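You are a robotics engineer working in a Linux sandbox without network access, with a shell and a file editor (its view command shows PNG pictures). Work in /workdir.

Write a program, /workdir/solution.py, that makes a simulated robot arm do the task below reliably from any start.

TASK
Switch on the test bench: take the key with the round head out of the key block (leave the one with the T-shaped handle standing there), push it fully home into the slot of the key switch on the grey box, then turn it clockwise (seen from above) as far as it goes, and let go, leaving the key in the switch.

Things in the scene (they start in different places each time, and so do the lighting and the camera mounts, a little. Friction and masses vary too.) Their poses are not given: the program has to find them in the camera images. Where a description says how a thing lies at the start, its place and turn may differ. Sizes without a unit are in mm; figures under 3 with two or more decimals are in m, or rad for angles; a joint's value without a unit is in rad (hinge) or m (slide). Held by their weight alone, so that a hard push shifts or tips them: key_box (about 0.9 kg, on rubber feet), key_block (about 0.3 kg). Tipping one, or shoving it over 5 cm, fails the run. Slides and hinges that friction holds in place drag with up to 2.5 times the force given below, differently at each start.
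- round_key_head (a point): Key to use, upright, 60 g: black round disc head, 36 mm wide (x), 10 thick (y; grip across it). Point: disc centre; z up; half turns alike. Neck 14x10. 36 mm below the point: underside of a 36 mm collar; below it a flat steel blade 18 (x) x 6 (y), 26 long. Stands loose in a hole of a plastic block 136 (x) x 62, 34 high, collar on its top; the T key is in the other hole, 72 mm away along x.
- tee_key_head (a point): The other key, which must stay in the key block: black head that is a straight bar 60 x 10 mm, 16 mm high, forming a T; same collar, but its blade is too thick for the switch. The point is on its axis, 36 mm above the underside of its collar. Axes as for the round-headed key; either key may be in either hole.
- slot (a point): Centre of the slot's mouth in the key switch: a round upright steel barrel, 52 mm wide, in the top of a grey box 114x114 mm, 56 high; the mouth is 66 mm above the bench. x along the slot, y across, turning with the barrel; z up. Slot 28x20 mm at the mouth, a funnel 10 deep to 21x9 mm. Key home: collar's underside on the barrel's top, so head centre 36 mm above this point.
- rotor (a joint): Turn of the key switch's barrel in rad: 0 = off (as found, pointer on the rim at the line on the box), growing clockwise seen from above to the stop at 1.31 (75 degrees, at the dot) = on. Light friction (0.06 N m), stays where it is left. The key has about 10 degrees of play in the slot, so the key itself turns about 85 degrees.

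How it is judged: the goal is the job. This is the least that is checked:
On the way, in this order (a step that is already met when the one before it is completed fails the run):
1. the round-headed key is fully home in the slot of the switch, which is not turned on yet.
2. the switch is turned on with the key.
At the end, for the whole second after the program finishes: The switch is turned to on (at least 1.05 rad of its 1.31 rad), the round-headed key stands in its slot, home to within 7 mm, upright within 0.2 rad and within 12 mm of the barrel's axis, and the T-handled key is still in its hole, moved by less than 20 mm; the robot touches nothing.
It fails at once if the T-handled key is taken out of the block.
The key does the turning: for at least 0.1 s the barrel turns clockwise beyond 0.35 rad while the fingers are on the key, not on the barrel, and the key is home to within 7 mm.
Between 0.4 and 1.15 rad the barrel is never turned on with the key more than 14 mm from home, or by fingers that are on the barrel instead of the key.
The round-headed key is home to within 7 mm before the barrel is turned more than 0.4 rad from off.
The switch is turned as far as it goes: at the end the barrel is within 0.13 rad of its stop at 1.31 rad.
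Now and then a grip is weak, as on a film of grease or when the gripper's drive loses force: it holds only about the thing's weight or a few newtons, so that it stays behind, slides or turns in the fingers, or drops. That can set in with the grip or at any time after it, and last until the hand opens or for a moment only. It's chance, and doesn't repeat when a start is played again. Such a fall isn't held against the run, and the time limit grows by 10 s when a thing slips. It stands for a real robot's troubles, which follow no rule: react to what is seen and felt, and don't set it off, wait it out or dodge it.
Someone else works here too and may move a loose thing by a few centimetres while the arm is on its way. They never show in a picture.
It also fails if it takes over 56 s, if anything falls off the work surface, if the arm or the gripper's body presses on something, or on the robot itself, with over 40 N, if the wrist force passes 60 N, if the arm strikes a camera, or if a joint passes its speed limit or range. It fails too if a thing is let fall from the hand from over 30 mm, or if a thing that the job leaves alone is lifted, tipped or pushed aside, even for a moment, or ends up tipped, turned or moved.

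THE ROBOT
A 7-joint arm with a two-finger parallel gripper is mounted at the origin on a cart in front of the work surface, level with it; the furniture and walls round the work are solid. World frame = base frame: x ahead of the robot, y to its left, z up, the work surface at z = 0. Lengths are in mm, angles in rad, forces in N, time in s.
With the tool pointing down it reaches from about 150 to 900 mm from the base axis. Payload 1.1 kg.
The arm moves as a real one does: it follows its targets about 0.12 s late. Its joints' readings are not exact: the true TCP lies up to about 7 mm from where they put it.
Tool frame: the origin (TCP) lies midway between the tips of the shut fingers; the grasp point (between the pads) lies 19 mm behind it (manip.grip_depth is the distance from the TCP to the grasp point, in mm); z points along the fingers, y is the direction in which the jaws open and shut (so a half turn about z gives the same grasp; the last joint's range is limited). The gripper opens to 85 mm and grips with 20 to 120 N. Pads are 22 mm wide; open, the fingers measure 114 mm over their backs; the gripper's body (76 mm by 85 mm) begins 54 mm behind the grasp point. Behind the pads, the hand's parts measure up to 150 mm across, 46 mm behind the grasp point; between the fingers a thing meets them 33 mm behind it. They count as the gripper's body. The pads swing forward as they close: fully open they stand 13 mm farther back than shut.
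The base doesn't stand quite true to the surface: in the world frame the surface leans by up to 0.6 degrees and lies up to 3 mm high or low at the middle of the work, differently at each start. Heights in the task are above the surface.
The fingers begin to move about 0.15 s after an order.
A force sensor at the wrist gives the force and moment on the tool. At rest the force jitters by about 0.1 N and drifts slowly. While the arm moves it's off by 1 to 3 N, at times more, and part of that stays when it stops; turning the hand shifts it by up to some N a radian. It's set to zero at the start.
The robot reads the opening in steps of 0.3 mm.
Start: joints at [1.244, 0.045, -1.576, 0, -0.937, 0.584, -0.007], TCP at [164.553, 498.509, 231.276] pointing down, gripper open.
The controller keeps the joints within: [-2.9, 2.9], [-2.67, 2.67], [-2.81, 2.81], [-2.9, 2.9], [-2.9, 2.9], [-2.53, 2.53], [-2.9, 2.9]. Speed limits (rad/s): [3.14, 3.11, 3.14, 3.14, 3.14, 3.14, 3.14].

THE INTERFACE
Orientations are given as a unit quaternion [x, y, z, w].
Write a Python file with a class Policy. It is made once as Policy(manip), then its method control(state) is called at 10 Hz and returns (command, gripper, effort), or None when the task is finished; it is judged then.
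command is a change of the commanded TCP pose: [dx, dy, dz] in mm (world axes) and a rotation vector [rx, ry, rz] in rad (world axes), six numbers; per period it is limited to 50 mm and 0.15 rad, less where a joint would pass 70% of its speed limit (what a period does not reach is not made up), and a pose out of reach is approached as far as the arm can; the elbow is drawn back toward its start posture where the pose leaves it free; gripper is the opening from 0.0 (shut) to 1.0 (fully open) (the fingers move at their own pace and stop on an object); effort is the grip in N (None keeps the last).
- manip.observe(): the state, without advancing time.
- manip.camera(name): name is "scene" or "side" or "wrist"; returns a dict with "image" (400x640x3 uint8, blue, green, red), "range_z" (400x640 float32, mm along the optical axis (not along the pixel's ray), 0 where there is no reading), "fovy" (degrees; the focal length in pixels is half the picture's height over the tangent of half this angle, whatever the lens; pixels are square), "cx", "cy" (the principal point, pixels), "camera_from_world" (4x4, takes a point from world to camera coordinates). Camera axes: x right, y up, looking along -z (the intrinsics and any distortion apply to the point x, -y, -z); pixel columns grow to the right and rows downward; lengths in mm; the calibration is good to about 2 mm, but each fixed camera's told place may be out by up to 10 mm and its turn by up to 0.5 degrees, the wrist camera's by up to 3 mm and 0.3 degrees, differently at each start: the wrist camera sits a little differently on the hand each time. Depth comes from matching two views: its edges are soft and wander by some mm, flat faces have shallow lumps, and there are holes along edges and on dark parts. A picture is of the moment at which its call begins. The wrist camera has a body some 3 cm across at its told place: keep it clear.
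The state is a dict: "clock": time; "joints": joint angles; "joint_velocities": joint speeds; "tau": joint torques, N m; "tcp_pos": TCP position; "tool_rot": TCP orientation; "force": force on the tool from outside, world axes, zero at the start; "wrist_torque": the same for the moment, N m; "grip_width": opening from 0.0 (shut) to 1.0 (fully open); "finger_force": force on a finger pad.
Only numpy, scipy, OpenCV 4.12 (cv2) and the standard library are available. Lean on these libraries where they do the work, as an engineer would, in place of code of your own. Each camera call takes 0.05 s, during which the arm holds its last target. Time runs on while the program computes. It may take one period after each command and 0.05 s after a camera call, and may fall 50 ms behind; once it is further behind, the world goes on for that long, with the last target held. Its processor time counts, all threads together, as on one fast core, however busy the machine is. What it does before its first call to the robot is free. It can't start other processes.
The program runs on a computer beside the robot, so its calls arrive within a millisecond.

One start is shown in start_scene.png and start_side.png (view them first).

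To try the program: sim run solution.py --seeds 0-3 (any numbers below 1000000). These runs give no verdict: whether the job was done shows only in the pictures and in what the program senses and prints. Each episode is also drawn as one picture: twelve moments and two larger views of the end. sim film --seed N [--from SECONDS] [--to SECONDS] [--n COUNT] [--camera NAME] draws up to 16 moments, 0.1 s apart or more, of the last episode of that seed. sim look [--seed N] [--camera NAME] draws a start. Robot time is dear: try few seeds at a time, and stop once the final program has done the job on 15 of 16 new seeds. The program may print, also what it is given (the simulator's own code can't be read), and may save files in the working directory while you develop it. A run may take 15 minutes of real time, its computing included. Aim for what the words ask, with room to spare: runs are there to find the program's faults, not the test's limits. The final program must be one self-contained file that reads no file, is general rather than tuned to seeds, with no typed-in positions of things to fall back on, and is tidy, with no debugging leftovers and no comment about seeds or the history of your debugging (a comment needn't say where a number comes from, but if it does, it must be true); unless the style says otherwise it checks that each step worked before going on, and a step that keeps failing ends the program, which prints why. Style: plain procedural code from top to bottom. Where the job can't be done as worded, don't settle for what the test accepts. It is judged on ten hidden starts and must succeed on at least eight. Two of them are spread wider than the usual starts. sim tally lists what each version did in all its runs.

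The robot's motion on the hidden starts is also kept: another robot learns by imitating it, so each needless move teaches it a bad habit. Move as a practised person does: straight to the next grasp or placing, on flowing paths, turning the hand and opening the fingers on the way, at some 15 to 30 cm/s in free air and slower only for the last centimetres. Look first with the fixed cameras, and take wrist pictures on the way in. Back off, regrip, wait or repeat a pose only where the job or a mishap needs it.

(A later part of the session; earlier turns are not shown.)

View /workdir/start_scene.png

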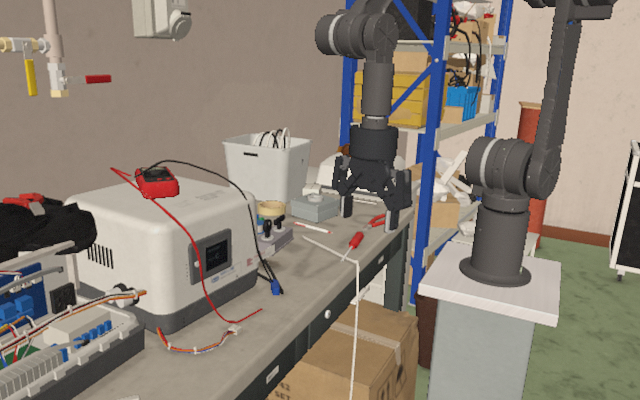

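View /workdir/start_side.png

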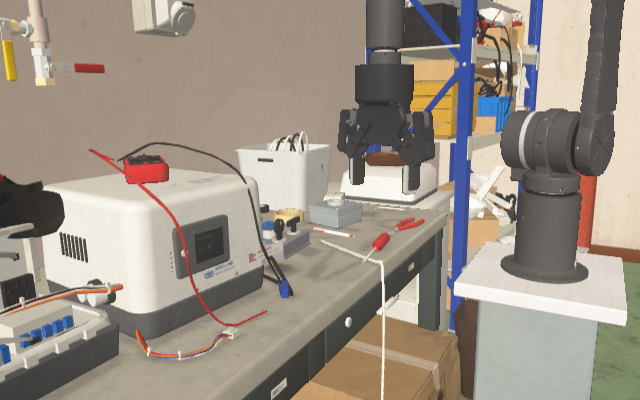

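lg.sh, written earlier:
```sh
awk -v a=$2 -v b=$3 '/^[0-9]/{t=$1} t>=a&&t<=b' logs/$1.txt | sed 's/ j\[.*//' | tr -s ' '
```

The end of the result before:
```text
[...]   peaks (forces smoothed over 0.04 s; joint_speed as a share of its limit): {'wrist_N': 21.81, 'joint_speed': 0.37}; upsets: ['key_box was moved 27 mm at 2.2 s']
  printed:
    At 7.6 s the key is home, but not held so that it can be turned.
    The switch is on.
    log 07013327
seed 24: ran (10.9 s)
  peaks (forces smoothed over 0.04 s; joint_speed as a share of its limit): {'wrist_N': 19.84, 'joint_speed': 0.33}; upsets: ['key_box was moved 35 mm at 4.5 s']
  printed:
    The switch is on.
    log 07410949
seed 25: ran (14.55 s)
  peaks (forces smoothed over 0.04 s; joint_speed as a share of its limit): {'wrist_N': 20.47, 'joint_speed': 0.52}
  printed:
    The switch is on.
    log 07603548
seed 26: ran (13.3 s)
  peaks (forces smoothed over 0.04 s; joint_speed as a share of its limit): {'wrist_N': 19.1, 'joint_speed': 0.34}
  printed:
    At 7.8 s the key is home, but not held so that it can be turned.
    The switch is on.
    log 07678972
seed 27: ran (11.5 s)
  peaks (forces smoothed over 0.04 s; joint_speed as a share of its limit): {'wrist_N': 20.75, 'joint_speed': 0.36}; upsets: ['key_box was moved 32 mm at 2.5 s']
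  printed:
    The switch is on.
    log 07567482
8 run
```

```bash
cd /workdir; c(){ bash lg.sh $1 $2 $3 | sed 's/ T\[.*\] w/ w/;s/ j\[.*//'; }; echo S25; c 07603548 0 9; echo S23; c 07013327 4.3 9.5 | grep -v switch;  echo S26; c 07678972 4.3 8 | grep -v switch
```

```text
S25
0.00 - cmd[164.39 498.14 230.58 1.25 0. 0. ] tcp[164.4 498.1 230.6] F[0. 0. 0.] w85.1 ff0
 rough_places: ([array([399.77, 197.93], dtype=float32)], [array([ 449.53, -234.44])])
 hidden_places: [array([668.55, 184.18]), array([ 479.12, -435.85])]
 camera_shift: [ 1.13 1.51 -0.03]
0.25 reach_fo cmd[170.4 490.47 230.35 1.25 0. 0. ] tcp[164.9 497.9 230.6] F[-0.8 0.7 0.1] w85.1 ff0
0.35 reach_fo cmd[182.43 475.13 229.87 1.25 0. 0. ] tcp[170.2 492.2 230.5] F[-0.7 0.9 0.8] w79.5 ff0
0.45 reach_fo cmd[200.32 452.31 229.14 1.25 0. 0. ] tcp[181.6 477.4 230. ] F[0.3 1.6 0.9] w65.8 ff0
 find_standing_key: head=[408.75 189.22 66.25] turn=[2.17 0. 0. ] share=0.98 support=34.0
0.60 reach_fo cmd[218.09 429.88 224.45 1.3 0. 0. ] tcp[201.5 452.2 229.5] F[-0.3 1.6 0.5] w43.9 ff0
0.70 reach_fo cmd[235.83 407.49 219.47 1.41 0. 0. ] tcp[216.5 434. 226.1] F[-0.4 1.4 0.6] w41.9 ff0
0.80 reach_fo cmd[253.53 385.14 214.15 1.54 0. 0. ] tcp[233.7 411.9 221.1] F[-0.2 -0.5 0.6] w41.9 ff0
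 find_standing_key: head=[408.28 189.45 67.15] turn=[2.2 0. 0. ] share=1.0 support=34.0
0.95 reach_fo cmd[271.17 362.84 208.43 1.66 0. 0. ] tcp[254.7 384.7 214.9] F[-0.7 0.7 0.6] w41.9 ff0
1.05 reach_fo cmd[288.74 340.62 202.22 1.78 0. 0. ] tcp[269.7 366.8 210.2] F[ 0.7 -0.2 1.5] w41.9 ff0
1.15 reach_fo cmd[306.22 318.51 195.41 1.88 0. 0. ] tcp[286.7 345. 204.1] F[0.5 1. 0.2] w41.9 ff0
 find_standing_key: None
1.30 reach_fo cmd[323.59 296.55 187.83 1.97 0. 0. ] tcp[306.9 317.7 195.9] F[-0.7 0.9 0.8] w41.9 ff0
1.40 reach_fo cmd[340.77 274.82 179.26 2.05 0. 0. ] tcp[320.8 299.2 189.6] F[-1.2 -0. 0. ] w41.9 ff0
1.50 reach_fo cmd[357.67 253.45 169.32 2.11 0. 0. ] tcp[337.5 278.2 182.3] F[-0.2 0.8 1.3] w41.9 ff0
 find_standing_key: None
1.65 reach_fo cmd[374.07 232.71 157.42 2.16 0. 0. ] tcp[357.6 252.4 172.1] F[-0.8 1. 0.7] w41.9 ff0
1.75 reach_fo cmd[389.49 213.21 142.48 2.18 0. 0. ] tcp[371.9 236.1 162.6] F[-0. 0.8 0.7] w41.9 ff0
 find_standing_key: head=[408.02 187.91 68.98] turn=[2.11 0. 0. ] share=0.97 support=34.0
1.90 reach_fo cmd[400.28 198.48 123.13 2.16 0. 0. ] tcp[388.9 213. 144.8] F[-0.6 -0.6 1.9] w41.9 ff0
2.00 reach_fo cmd[406.86 189.5 110.42 2.15 0. 0. ] tcp[398.5 201.5 130.5] F[ 1.2 -0.4 1.6] w41.9 ff0
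 find_standing_key: head=[408.4 188.13 69.31] turn=[2.2 0. 0. ] share=1.0 support=34.0
2.15 reach_fo cmd[410.49 184.97 89.56 2.17 0. 0. ] tcp[406.5 189.9 111.5] F[0.3 0.3 0.5] w41.9 ff0
2.25 reach_fo cmd[408.4 188.13 70.19 2.17 0. 0. ] tcp[410.6 187.7 95. ] F[ 0.8 -0.4 1.5] w41.9 ff0
 find_standing_key: head=[408.44 187.42 69.46] turn=[2.16 0. 0. ] share=0.99 support=34.0
2.40 reach_fo cmd[408.44 187.42 55.92 2.17 0. 0. ] tcp[407.6 186.6 70.1] F[ 0.2 -0.8 0.6] w41.9 ff0
2.50 reach_fo cmd[408.44 187.42 49.26 2.17 0. 0. ] tcp[408.6 187.2 59.3] F[-0.2 -0.5 -0.1] w41.9 ff0
2.60 close_fi cmd[408.44 187.42 49.26 2.17 0. 0. ] tcp[408. 187.1 51.7] F[-0.2 -0.1 -0.1] w41.9 ff0
2.70 close_fi cmd[408.44 187.42 49.26 2.17 0. 0. ] tcp[408.2 187.4 49.9] F[-0.1 -0.1 0.2] w36.2 ff0
2.80 close_fi cmd[408.44 187.42 49.26 2.17 0. 0. ] tcp[408.6 187.7 50. ] F[ 0. -0.2 0.3] w21.3 ff0
2.90 close_fi cmd[408.44 187.42 49.26 2.17 0. 0. ] tcp[408.8 187.9 50.1] F[-0.1 -0.7 8.7] w9.3 ff51
3.00 carry_to cmd[408.44 187.42 59.01 2.17 0. 0. ] tcp[408.9 187.9 50.1] F[-0.4 -1.2 2.7] w9.3 ff50
3.10 carry_to cmd[408.44 187.42 69.01 2.17 0. 0. ] tcp[406.7 187. 54. ] F[-0.5 -0.3 -1.3] w9.3 ff49
3.20 carry_to cmd[408.44 187.42 79.01 2.17 0. 0. ] tcp[406.7 187. 64.5] F[-0.9 0. -1.1] w9.3 ff49
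3.30 carry_to cmd[408.44 187.42 98.76 2.17 0. 0. ] tcp[407.8 187.5 77.8] F[-0.2 -0.6 -1.2] w9.3 ff49
 find_held_key: head=[ -0.43 0. -19.4 ] turn=[0. 0.01 3.14] share=0.99 by_rim=0.0
 find_switch: None
3.45 carry_to cmd[409.18 179.82 118.76 2.13 0. 0. ] tcp[409.3 187.9 100.6] F[ 0.6 1. -1.2] w9.3 ff49
3.55 carry_to cmd[410.87 162.52 138.42 2.05 0. 0. ] tcp[408.5 181.2 116.7] F[-0.5 0.1 -1.3] w9.3 ff49
 find_held_key: head=[ -0.38 0. -19.37] turn=[0. 0.01 3.14] share=1.0 by_rim=0.0
 find_switch: None
3.70 carry_to cmd[413.35 137.18 152.62 1.92 0. 0. ] tcp[412.1 162.9 140.3] F[ 0.4 2.2 -0.2] w9.3 ff49
3.80 carry_to cmd[416.17 108.32 165.73 1.79 0. 0. ] tcp[413.3 142. 151.9] F[-0.1 1.5 -2.1] w9.3 ff49
 find_held_key: head=[ -0.38 0. -19.31] turn=[0. 0.02 3.14] share=1.0 by_rim=0.0
 find_switch: None
3.95 carry_to cmd[418.99 79.46 170.62 1.66 0. 0. ] tcp[417.6 108.7 167.1] F[-0.6 0.8 -1. ] w9.3 ff49
4.05 carry_to cmd[421.81 50.6 170.62 1.53 0.01 0. ] tcp[419.9 85. 171.3] F[ 0.4 1. -0.4] w9.3 ff49
 find_held_key: head=[ -0.34 0. -19.23] turn=[0. 0.02 3.14] share=1.0 by_rim=0.0
 find_switch: None
4.20 carry_to cmd[424.63 21.73 170.62 1.4 0.01 0. ] tcp[424.1 50.8 173.7] F[ 0.4 -0. 0.5] w9.3 ff49
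4.30 carry_to cmd[427.45 -7.13 170.62 1.27 0.01 0. ] tcp[426. 27.1 173.7] F[-0.2 0.8 0.3] w9.3 ff49
 find_held_key: head=[ -0.36 0. -19.33] turn=[0. 0.02 3.14] share=1.0 by_rim=0.0
 find_switch: None
4.45 carry_to cmd[430.27 -35.99 170.62 1.14 0.01 0. ] tcp[427.8 -7.1 174.6] F[-0.4 1.9 0.2] w9.3 ff49
4.55 carry_to cmd[433.09 -64.85 170.62 1.01 0.01 0. ] tcp[429.3 -30.6 174.7] F[0.2 1.7 0.1] w9.3 ff49
 find_held_key: head=[ -0.34 0. -19.31] turn=[0. 0.02 3.14] share=1.0 by_rim=0.0
 find_switch: mouth=[ 471.9 -264.67 64.23] yaw=-0.1 lead=0.83
4.70 carry_to cmd[438.62 -93.2 168.04 0.88 0.01 0. ] tcp[432.9 -64.6 174.4] F[-1.1 0.7 0.4] w9.3 ff49
4.80 carry_to cmd[ 444.14 -121.53 165.15 0.75 0.01 0. ] tcp[437.5 -87.8 172.8] F[-0.7 0.3 -1.1] w9.3 ff49
 find_held_key: head=[ -0.51 0. -19.29] turn=[0. 0.01 3.14] share=1.0 by_rim=0.0
 find_switch: mouth=[ 472.2 -264.76 64.79] yaw=-0.1 lead=1.61
4.95 carry_to cmd[ 449.72 -149.8 161.91 0.62 0.01 0. ] tcp[ 443.7 -121.1 169.2] F[-0.7 0.8 -0.1] w9.3 ff49
5.05 carry_to cmd[ 455.27 -178.01 158.12 0.49 0.01 0. ] tcp[ 448.5 -144.4 166.8] F[-0.4 0.8 -0.1] w9.3 ff49
 find_held_key: head=[ -0.58 0. -19.38] turn=[0. 0.02 3.14] share=1.0 by_rim=0.0
 find_switch: mouth=[ 472.73 -265.07 65.32] yaw=-0.1 lead=3.06
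5.20 carry_to cmd[ 460.95 -206.08 153.56 0.36 0.01 0. ] tcp[ 454.9 -177.6 162.2] F[-1.3 1.7 -0.3] w9.3 ff49
5.30 carry_to cmd[ 466.22 -232.09 147.53 0.23 0.01 0. ] tcp[ 459.8 -200.6 158.9] F[-0.2 0.3 -0. ] w9.3 ff49
 find_held_key: head=[ -0.34 0. -19.38] turn=[0. 0.01 3.14] share=1.0 by_rim=0.0
 find_switch: mouth=[ 472.43 -265.42 65.75] yaw=-0.09 lead=4.53
5.45 carry_to cmd[ 469.81 -250.87 140.09 0.1 0.01 0. ] tcp[ 465.7 -231.2 151.6] F[ 0.7 0.2 -1.6] w9.3 ff49
5.55 carry_to cmd[ 471.99 -262.29 136.37 -0. 0.01 0. ] tcp[ 468.4 -246.7 146.3] F[-0.1 0. -0.2] w9.3 ff49
 find_held_key: head=[ -0.55 0. -19.38] turn=[0. 0.01 3.14] share=1.0 by_rim=0.0
 find_switch: mouth=[ 472.53 -265.87 66.01] yaw=-0.09 lead=6.15
5.70 carry_to cmd[ 472.75 -266.17 126.65 -0.07 0.01 0. ] tcp[ 470.8 -261.5 139.9] F[-0.1 -0.4 0.8] w9.3 ff49
5.80 carry_to cmd[ 472.7 -265.88 113.76 -0.09 0.01 0. ] tcp[ 471.8 -265.3 133.8] F[-0.7 0.1 -0.1] w9.3 ff49
 find_held_key: head=[ -0.46 0. -19.29] turn=[0. 0.02 3.14] share=1.0 by_rim=0.0
 find_switch: mouth=[ 472.25 -265.94 66.08] yaw=-0.09 lead=7.65
5.95 carry_to cmd[ 472.42 -265.95 108.86 -0.09 0.01 0. ] tcp[ 473.4 -266.9 121. ] F[-0.3 0.8 -0.9] w9.3 ff49
6.05 carry_to cmd[ 472.39 -265.96 113.71 -0.09 0.01 0. ] tcp[ 472.6 -266. 115. ] F[-0.7 1.1 -1.4] w9.3 ff49
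 find_held_key: head=[ -0.42 0. -19.33] turn=[0. 0.01 3.14] share=1.0 by_rim=0.0
 find_switch: mouth=[ 472.1 -266.2 66.08] yaw=-0.09 lead=9.29
6.20 carry_to cmd[ 472.26 -266.22 108.87 -0.09 0.01 0. ] tcp[ 472.4 -265.7 114.5] F[-0.5 0.9 -0.3] w9.3 ff49
6.30 carry_to cmd[ 472.25 -266.24 113.78 -0.09 0.01 0. ] tcp[ 472.8 -266.1 113. ] F[-0.4 0.4 -0.5] w9.3 ff49
 find_held_key: head=[ -0.36 0. -19.26] turn=[0. 0.02 3.14] share=1.0 by_rim=0.0
 find_switch: mouth=[ 472.12 -266.31 66.1 ] yaw=-0.09 lead=10.83
6.45 carry_to cmd[ 472.28 -266.32 108.93 -0.09 0.01 0. ] tcp[ 472.8 -266.2 112.9] F[-0.3 0.4 -0.2] w9.3 ff49
6.55 carry_to cmd[ 472.29 -266.33 113.84 -0.09 0.01 0. ] tcp[ 472.5 -266. 112.3] F[-0.5 0.3 -0.9] w9.3 ff49
 find_held_key: head=[ -0.42 0. -19.35] turn=[0. 0.01 3.14] share=1.0 by_rim=0.0
 find_switch: mouth=[ 472.1 -266.2 66.11] yaw=-0.09 lead=12.45
6.70 carry_to cmd[ 472.26 -266.22 108.99 -0.09 0.01 0. ] tcp[ 472.5 -266. 112.3] F[-0.1 0.2 -0.3] w9.3 ff49
6.80 carry_to cmd[ 472.26 -266.21 113.9 -0.09 0.01 0. ] tcp[ 472.5 -266. 112.2] F[-0.3 0.4 -0.2] w9.3 ff49
 find_held_key: head=[ -0.51 0. -19.29] turn=[0. 0.01 3.14] share=0.99 by_rim=0.0
 find_switch: mouth=[ 472.07 -266.31 66.1 ] yaw=-0.09 lead=13.97
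6.95 carry_to cmd[ 472.23 -266.32 109.06 -0.09 0.01 0. ] tcp[ 472.5 -266. 112.2] F[-0.4 0.3 -0.4] w9.3 ff49
7.05 carry_to cmd[ 472.23 -266.33 113.96 -0.09 0.01 0. ] tcp[ 472.5 -266. 112.2] F[-0.3 0.3 -0.5] w9.3 ff49
 find_held_key: head=[ -0.24 0. -19.27] turn=[0. 0.01 3.14] share=1.0 by_rim=0.0
 find_switch: mouth=[ 472.09 -266.3 66.05] yaw=-0.09 lead=15.57
7.20 carry_to cmd[ 472.25 -266.31 109.12 -0.09 0.01 0. ] tcp[ 472.5 -266. 112.2] F[-0.3 0.2 -0.1] w9.3 ff49
7.30 carry_to cmd[ 472.25 -266.31 114.03 -0.09 0.01 0. ] tcp[ 472.5 -266. 112.2] F[-0.2 0.3 -0.2] w9.3 ff49
 find_held_key: head=[ -0.43 0. -19.29] turn=[0. 0.01 3.14] share=1.0 by_rim=0.0
 find_switch: mouth=[ 472.17 -266.05 66.08] yaw=-0.1 lead=17.07
7.45 carry_to cmd[ 472.33 -266.07 109.18 -0.1 0.01 0. ] tcp[ 472. -265.7 112.2] F[-0.4 0.6 -0.2] w9.3 ff49
7.55 carry_to cmd[ 472.34 -266.05 114.09 -0.1 0.01 0. ] tcp[ 472. -265.7 112.1] F[-0.4 0.5 -0.2] w9.3 ff49
 find_held_key: head=[ -0.39 0. -19.32] turn=[0. 0.01 3.14] share=0.99 by_rim=0.0
 find_switch: mouth=[ 472.08 -266.27 66.05] yaw=-0.09 lead=18.59
7.70 carry_to cmd[ 472.25 -266.27 109.25 -0.09 0.01 0. ] tcp[ 471.9 -265.7 112.1] F[-0.3 0.1 -0.3] w9.3 ff49
7.80 carry_to cmd[ 472.24 -266.3 114.16 -0.09 0.01 0. ] tcp[ 471.9 -265.7 112.1] F[-0.3 0.6 -0.2] w9.3 ff49
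 find_held_key: head=[ -0.5 0. -19.35] turn=[0. 0.01 3.14] share=0.99 by_rim=0.0
 find_switch: mouth=[ 472.12 -266.26 66.08] yaw=-0.09 lead=20.08
7.95 carry_to cmd[ 472.28 -266.28 109.32 -0.09 0.01 0. ] tcp[ 471.8 -265.6 112.1] F[-0.3 0.4 -0.3] w9.3 ff49
8.05 carry_to cmd[ 472.28 -266.27 114.23 -0.09 0.01 0. ] tcp[ 471.8 -265.6 112.1] F[-0.1 0.5 -0.2] w9.3 ff49
 find_held_key: head=[ -0.46 0. -19.36] turn=[0. 0.01 3.14] share=1.0 by_rim=0.0
 find_switch: mouth=[ 472.16 -266.13 66.1 ] yaw=-0.09 lead=21.65
8.20 carry_to cmd[ 472.32 -266.15 109.38 -0.09 0.01 0. ] tcp[ 471.8 -265.6 112.2] F[-0.5 0.5 -0.6] w9.3 ff49
8.30 carry_to cmd[ 472.33 -266.14 114.29 -0.09 0.01 0. ] tcp[ 471.9 -265.7 112.2] F[ 0.1 0.7 -0.4] w9.3 ff49
 find_held_key: head=[ -0.35 0. -19.31] turn=[0. 0.02 3.14] share=1.0 by_rim=0.0
 find_switch: mouth=[ 472.2 -266.21 66.09] yaw=-0.09 lead=23.14
8.45 carry_to cmd[ 472.36 -266.21 109.45 -0.09 0.01 0. ] tcp[ 472.2 -265.8 112.7] F[-0. 0.7 -0.3] w9.3 ff49
8.55 carry_to cmd[ 472.37 -266.23 114.36 -0.09 0.01 0. ] tcp[ 472.2 -265.8 112.7] F[-0.2 0.6 -0.2] w9.3 ff49
 find_held_key: head=[ -0.36 0. -19.32] turn=[0. 0. 3.14] share=1.0 by_rim=0.0
 find_switch: mouth=[ 472.11 -266.08 66.06] yaw=-0.1 lead=24.71
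8.70 carry_to cmd[ 472.28 -266.1 109.52 -0.1 0.01 0. ] tcp[ 472.6 -266. 113.2] F[-0.4 0.3 -0.6] w9.3 ff49
8.80 carry_to cmd[ 472.27 -266.09 114.43 -0.1 0.01 0. ] tcp[ 472.6 -266. 113.2] F[ 0. 0.4 -0.3] w9.3 ff49
 find_held_key: head=[ -0.5 0. -19.23] turn=[0. 0.02 3.14] share=0.99 by_rim=0.0
 find_switch: mouth=[ 472.13 -266.25 66.06] yaw=-0.09 lead=26.17
8.95 carry_to cmd[ 472.29 -266.24 109.59 -0.09 0.01 0. ] tcp[ 472.5 -266. 113.4] F[-0.2 0.5 -0.2] w9.3 ff49
S23
4.40 carry_to cmd[504.13 -8.72 159.1 0.55 0.01 0. ] tcp[492.8 15.2 169.5] F[-0.8 -1.4 -0.5] w9.6 ff16
4.50 carry_to cmd[511.62 -29.18 150.55 0.42 0.01 0. ] tcp[501. -5.3 164.7] F[-0.5 -1.7 0.5] w9.6 ff16
 find_held_key: head=[ -0.85 0. -19.11] turn=[0. 0. 3.14] share=1.0 by_rim=0.0
4.65 carry_to cmd[515.85 -42.7 140.24 0.29 0.01 0. ] tcp[509.1 -30.7 154.4] F[-0.6 -1.7 -0.3] w9.6 ff16
4.75 carry_to cmd[518.08 -49.85 137.03 0.16 0.01 0. ] tcp[512.8 -41.4 147.1] F[-0.1 -1.9 -0.1] w9.6 ff16
 find_held_key: head=[ -0.74 0. -19.16] turn=[0. 0.01 3.14] share=1.0 by_rim=0.0
4.90 carry_to cmd[517.85 -49.23 138.32 0.03 0.01 0. ] tcp[514.9 -50.5 141.4] F[-1.1 -3.2 -0.7] w9.6 ff16
5.00 carry_to cmd[517.85 -49.23 138.32 -0.1 0.01 0. ] tcp[515.5 -50.8 141.8] F[-0.6 -2.2 -0.3] w9.6 ff16
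 find_held_key: head=[ -0.91 0. -19.17] turn=[0. 0. 3.14] share=1.0 by_rim=0.0
5.15 carry_to cmd[517.98 -49.05 129.88 -0.21 0.01 0. ] tcp[516.3 -50.5 141.9] F[-2. -2.8 -0.1] w9.6 ff16
5.25 carry_to cmd[517.98 -49.05 118.34 -0.28 0.01 0. ] tcp[519.8 -50.7 138.4] F[-1. -3.2 -0.2] w9.6 ff16
 find_held_key: head=[ -0.82 0. -19.18] turn=[ 0. -0. 3.14] share=1.0 by_rim=0.0
5.40 carry_to cmd[517.87 -48.85 110.86 -0.3 0.01 0. ] tcp[519.1 -50.5 126. ] F[-2. -3.7 -0.6] w9.6 ff16
5.50 carry_to cmd[517.85 -48.8 113.14 -0.3 0.01 0. ] tcp[519.4 -50.1 119.9] F[-1.7 -3.1 -1.1] w9.6 ff16
 find_held_key: head=[ -0.74 0. -19.18] turn=[0. 0. 3.14] share=1.0 by_rim=0.0
5.65 lower_ke cmd[517.85 -48.8 109.54 -0.3 0.01 0. ] tcp[518.8 -49.3 116.3] F[-2.1 -2.7 -0.3] w9.6 ff16
5.75 lower_ke cmd[517.85 -48.8 105.94 -0.3 0.01 0. ] tcp[518.9 -49.1 112.8] F[-2.1 -2.9 -0.3] w9.6 ff16
5.85 lower_ke cmd[517.85 -48.8 102.34 -0.3 0.01 0. ] tcp[518.2 -48.8 108.1] F[-2. -3. -0.5] w9.6 ff16
5.95 lower_ke cmd[517.85 -48.8 98.74 -0.3 0.01 0. ] tcp[517.9 -48.7 103.9] F[-2.7 -3. -0.3] w9.6 ff16
6.05 lower_ke cmd[517.85 -48.8 95.14 -0.3 0.01 0. ] tcp[517.9 -48.6 100. ] F[-2.5 -3.5 -0.3] w9.6 ff16
6.15 lower_ke cmd[517.85 -48.8 91.54 -0.3 0.01 0. ] tcp[517.9 -48.6 96.3] F[-1.9 -3.5 -0.1] w9.6 ff16
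6.25 lower_ke cmd[517.85 -48.8 87.94 -0.3 0.01 0. ] tcp[518. -48.6 92.7] F[-2. -3.3 -0.3] w9.6 ff16
6.35 lower_ke cmd[517.85 -48.8 84.93 -0.3 0.01 0. ] tcp[517.9 -48.6 89.2] F[-1.5 -3.5 -0.8] w9.6 ff16
6.45 lower_ke cmd[517.85 -48.8 83.93 -0.3 0.01 0. ] tcp[517.8 -48.5 86.2] F[-2.1 -3.2 -0.4] w9.6 ff16
6.55 lower_ke cmd[517.85 -48.8 82.93 -0.3 0.01 0. ] tcp[517.8 -48.5 84.7] F[-2.1 -3.5 -0.5] w9.6 ff16
6.65 lower_ke cmd[517.85 -48.8 81.93 -0.3 0.01 0. ] tcp[518.1 -48.6 84. ] F[-2.7 -3.5 1.7] w9.6 ff16
6.75 lower_ke cmd[517.85 -48.8 80.93 -0.3 0.01 0. ] tcp[518.4 -48.6 83.2] F[-2.4 -3.8 1.5] w9.6 ff16
6.85 lower_ke cmd[517.85 -48.8 79.93 -0.3 0.01 0. ] tcp[518.4 -48.6 82.1] F[-2. -3.7 1.4] w9.6 ff16
 find_held_key: head=[ -2. 0. -22.72] turn=[0. 0.27 3.14] share=0.96 by_rim=0.0
7.00 open_fin cmd[517.85 -48.8 79.93 -0.3 0.01 0. ] tcp[518.2 -48.6 80.8] F[-1.8 -3.6 1.5] w9.6 ff16
7.10 open_fin cmd[517.85 -48.8 79.93 -0.3 0.01 0. ] tcp[518.1 -48.6 80.6] F[-1.9 -3.6 0.2] w15.6 ff0
7.20 rise cmd[517.85 -48.8 89.68 -0.3 0.01 0. ] tcp[518. -48.6 80.5] F[-1.9 -3.4 -0.1] w30.6 ff0
7.30 rise cmd[517.85 -48.8 109.18 -0.3 0.01 0. ] tcp[515.1 -48.2 84.6] F[-2.5 -3.5 -1.6] w41.9 ff0
7.40 rise cmd[517.85 -48.8 128.89 -0.3 0.01 0. ] tcp[515.2 -48.3 102.3] F[-1.7 -2.6 -0.9] w41.9 ff0
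7.50 rise cmd[517.85 -48.8 141.1 -0.3 0.01 0. ] tcp[518.3 -48.6 124.3] F[-1.4 -2.7 0.1] w41.9 ff0
7.60 rise cmd[517.85 -48.8 144.93 -0.3 0.01 0. ] tcp[519.7 -48.7 139.5] F[-1.2 -3.4 0.7] w41.9 ff0
 find_standing_key: None
 find_standing_key: head=[517.38 -48.39 103.53] turn=[2.87 0. 0. ] share=0.99 support=66.0
7.75 reach_fo cmd[517.7 -48.67 139.02 -0.27 0. 0. ] tcp[519.2 -48.7 145.3] F[-1.4 -3. 0.1] w41.9 ff0
7.85 reach_fo cmd[517.46 -48.47 123.35 -0.27 0. 0. ] tcp[518.7 -48.6 141.9] F[-2.6 -3.5 0.5] w41.9 ff0
 find_standing_key: None
 find_standing_key: head=[517.38 -48.15 103.64] turn=[2.87 0. 0. ] share=0.99 support=66.0
8.00 reach_fo cmd[517.38 -48.15 102.36 -0.27 0. 0. ] tcp[518.1 -48. 125.7] F[-1.8 -3. 0.9] w41.9 ff0
8.10 reach_fo cmd[517.38 -48.15 88.85 -0.27 0. 0. ] tcp[518.4 -47.6 108.7] F[-1.6 -3.1 -0.7] w41.9 ff0
8.20 reach_fo cmd[517.38 -48.15 83.44 -0.27 0. 0. ] tcp[516.4 -47.2 92.6] F[-1.8 -2.4 -0.9] w41.9 ff0
8.30 close_fi cmd[517.38 -48.15 83.44 -0.27 0. 0. ] tcp[516. -47. 84.9] F[-2.2 -2.8 -0.5] w41.9 ff0
8.40 close_fi cmd[517.38 -48.15 83.44 -0.27 0. 0. ] tcp[517. -47.1 83.9] F[-1.7 -3.1 0.1] w36.2 ff0
8.50 close_fi cmd[517.38 -48.15 83.44 -0.27 0. 0. ] tcp[517.4 -47.5 83.9] F[-1.4 -3.1 -0. ] w21.3 ff0
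8.60 close_fi cmd[517.38 -48.15 83.44 -0.27 0. 0. ] tcp[517.5 -47.6 84. ] F[-1.6 -3. 2.6] w9.3 ff51
8.70 lower_ke cmd[517.38 -48.15 82.44 -0.27 0. 0. ] tcp[517.5 -47.6 84. ] F[-2.2 -2.7 3.8] w9.3 ff51
8.80 lower_ke cmd[517.38 -48.15 81.44 -0.27 0. 0. ] tcp[517.8 -47.7 84. ] F[-2.8 -3. 3.2] w9.3 ff51
8.90 lower_ke cmd[517.38 -48.15 80.44 -0.27 0. 0. ] tcp[518.3 -47.8 83.9] F[-3.9 -2.3 10. ] w9.3 ff52
9.00 lower_ke cmd[517.38 -48.15 81.94 -0.27 0. 0. ] tcp[518.3 -47.8 83.9] F[-4.8 -2.4 13.3] w9.3 ff52
 find_held_key: head=[ -0.02 0. -19.62] turn=[0. 0.01 3.14] share=1.0 by_rim=0.0
9.15 turn_key cmd[517.29 -48.13 81.94 -0.31 0. 0. ] tcp[518.4 -47.8 83.9] F[-3.3 -2.6 12.4] w9.3 ff52
9.25 turn_key cmd[517.29 -48.13 81.94 -0.39 0. 0. ] tcp[518.6 -47.9 83.9] F[-2.1 -2.9 11. ] w9.3 ff52
9.35 turn_key cmd[517.29 -48.14 81.94 -0.5 0. 0. ] tcp[518.5 -48.1 83.9] F[-4.8 -3.8 12.6] w9.3 ff52
9.45 turn_key cmd[517.18 -48.17 81.94 -0.61 0. 0. ] tcp[518.4 -48.6 83.9] F[-7. -5.8 13.4] w9.3 ff53
S26
4.35 carry_to cmd[554.98 36.5 148.89 0.9 0. 0. ] tcp[547.1 59. 136.7] F[-0.4 1.3 -0.1] w9.3 ff50
4.45 carry_to cmd[566.67 9.99 163.67 0.77 0.01 0. ] tcp[554.5 40.7 150.7] F[-0.4 -0.5 -0.8] w9.3 ff50
 find_held_key: head=[ -0.9 0. -19.21] turn=[0. 0.01 3.14] share=1.0 by_rim=0.0
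4.60 carry_to cmd[578.37 -16.54 170.84 0.64 0.01 0. ] tcp[569.5 9.5 168.8] F[-0.6 0.8 -0.5] w9.3 ff44
4.70 carry_to cmd[590.08 -43.07 170.84 0.51 0.01 0. ] tcp[578. -12. 174.6] F[-2.3 1.3 -1. ] w9.6 ff21
 find_held_key: head=[ -0.87 0. -19.17] turn=[0. 0.01 3.14] share=1.0 by_rim=0.0
4.85 carry_to cmd[601.03 -67.91 170.84 0.38 0.01 0. ] tcp[590.1 -43.5 175.9] F[-1. 1. -1.2] w9.6 ff20
4.95 carry_to cmd[608.96 -85.88 170.84 0.25 0.01 0. ] tcp[598.4 -63.2 176. ] F[-0.6 -0. -0.3] w9.6 ff20
 find_held_key: head=[ -0.89 0. -19.21] turn=[0. 0.01 3.14] share=1.0 by_rim=0.0
5.10 carry_to cmd[ 615.66 -103.29 161.19 0.17 0.01 0. ] tcp[608.8 -86.8 174.6] F[-0. 0.5 -0.5] w9.6 ff20
5.20 carry_to cmd[ 619.16 -114.22 144.99 0.15 0.01 0. ] tcp[ 614. -100.4 167.6] F[ 0.3 -0.1 -0.7] w9.6 ff20
 find_held_key: head=[ -0.95 0. -19.19] turn=[0. 0.01 3.14] share=1.0 by_rim=0.0
5.35 carry_to cmd[ 619.83 -116.63 124.96 0.17 0.01 0. ] tcp[ 619.5 -114.1 149.1] F[-0.3 -0.8 -0.2] w9.6 ff20
5.45 carry_to cmd[ 619.2 -114.73 112.07 0.18 0.01 0. ] tcp[ 622.1 -116.2 133.6] F[ 0.4 -0.5 -0.6] w9.6 ff20
 find_held_key: head=[ -0.98 0. -19.18] turn=[0. 0.01 3.14] share=1.0 by_rim=0.0
5.60 carry_to cmd[ 619.01 -114.93 105.36 0.18 0.01 0. ] tcp[ 618.2 -115.4 113.5] F[-0.4 -0.3 -1.3] w9.6 ff20
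5.70 carry_to cmd[ 618.96 -114.98 108.4 0.18 0.01 0. ] tcp[ 618.6 -115.5 108.6] F[-0.2 -0.3 -1.2] w9.6 ff20
 find_held_key: head=[ -0.87 0. -19.14] turn=[0. 0. 3.14] share=1.0 by_rim=0.0
5.85 lower_ke cmd[ 618.96 -114.98 104.8 0.18 0.01 0. ] tcp[ 618.8 -115.6 108.3] F[-0.3 -0.2 -0.9] w9.6 ff20
5.95 lower_ke cmd[ 618.96 -114.98 101.2 0.18 0.01 0. ] tcp[ 619.9 -115.5 107.2] F[-0.3 0.1 -0.6] w9.6 ff20
6.05 lower_ke cmd[ 618.96 -114.98 97.6 0.18 0.01 0. ] tcp[ 619.6 -115.2 103.5] F[-0.2 -0.1 -0.8] w9.6 ff20
6.15 lower_ke cmd[ 618.96 -114.98 94. 0.18 0.01 0. ] tcp[ 619.2 -114.9 99.2] F[-0.3 -0.1 -1.1] w9.6 ff20
6.25 lower_ke cmd[ 618.96 -114.98 90.4 0.18 0.01 0. ] tcp[ 619.1 -114.8 95.2] F[ 0. 0.1 -0.6] w9.6 ff20
6.35 lower_ke cmd[ 618.96 -114.98 86.8 0.18 0.01 0. ] tcp[ 619.1 -114.8 91.6] F[ 0.6 -0.1 -0.7] w9.6 ff20
6.45 lower_ke cmd[ 618.96 -114.98 83.2 0.18 0.01 0. ] tcp[ 619.1 -114.7 88. ] F[ 0.2 0.3 -0.7] w9.6 ff20
6.55 lower_ke cmd[ 618.96 -114.98 79.67 0.18 0.01 0. ] tcp[ 619.1 -114.7 84.4] F[-0.1 0.1 -0.5] w9.6 ff20
6.65 lower_ke cmd[ 618.96 -114.98 78.67 0.18 0.01 0. ] tcp[ 619. -114.7 81.1] F[ 0. -0.6 -0.7] w9.6 ff20
6.75 lower_ke cmd[ 618.96 -114.98 77.67 0.18 0.01 0. ] tcp[ 618.9 -114.7 79.4] F[-0.1 -0.1 -0.8] w9.6 ff20
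6.85 lower_ke cmd[ 618.96 -114.98 76.67 0.18 0.01 0. ] tcp[ 619.2 -114.8 78.8] F[-0.3 0.2 1.6] w9.6 ff20
6.95 lower_ke cmd[ 618.96 -114.98 75.67 0.18 0.01 0. ] tcp[ 619.5 -114.8 78.2] F[-0.1 0.4 2. ] w9.6 ff20
7.05 lower_ke cmd[ 618.96 -114.98 74.67 0.18 0.01 0. ] tcp[ 619.6 -114.8 77. ] F[ 0.3 -0. 1.9] w9.6 ff20
 find_held_key: head=[ -1.15 0. -21. ] turn=[0. 0.28 3.14] share=0.96 by_rim=0.0
7.20 open_fin cmd[ 618.96 -114.98 74.67 0.18 0.01 0. ] tcp[ 619.4 -114.8 75.6] F[ 0.4 -0.7 1.7] w9.6 ff20
7.30 open_fin cmd[ 618.96 -114.98 74.67 0.18 0.01 0. ] tcp[ 619.2 -114.8 75.3] F[-0.1 -0.4 0. ] w15.6 ff0
7.40 rise cmd[ 618.96 -114.98 84.42 0.18 0.01 0. ] tcp[ 619.1 -114.7 75.2] F[ 0.2 -0.5 0.1] w30.3 ff0
7.50 rise cmd[ 618.96 -114.98 103.92 0.18 0.01 0. ] tcp[ 616.4 -114.2 78.6] F[-0.5 0.2 -1.8] w41.9 ff0
7.60 rise cmd[ 618.96 -114.98 123.63 0.18 0.01 0. ] tcp[ 616.2 -114.2 95.9] F[-0.3 -0.3 -1.5] w41.9 ff0
7.70 rise cmd[ 618.96 -114.98 135.84 0.18 0.01 0. ] tcp[ 619.3 -114.8 118.6] F[0.3 0.5 0.5] w41.9 ff0
7.80 rise cmd[ 618.96 -114.98 139.67 0.18 0.01 0. ] tcp[ 620.8 -114.9 134.3] F[0.5 0.3 0.5] w41.9 ff0
 find_standing_key: None
 find_standing_key: head=[ 618.85 -114.4 98.29] turn=[0.2 0. 0. ] share=1.0 support=66.0
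7.95 reach_fo cmd[ 618.93 -114.8 133.75 0.2 0. 0. ] tcp[ 620.4 -114.6 140.3] F[ 0.6 -0.3 -0.7] w41.9 ff0
```

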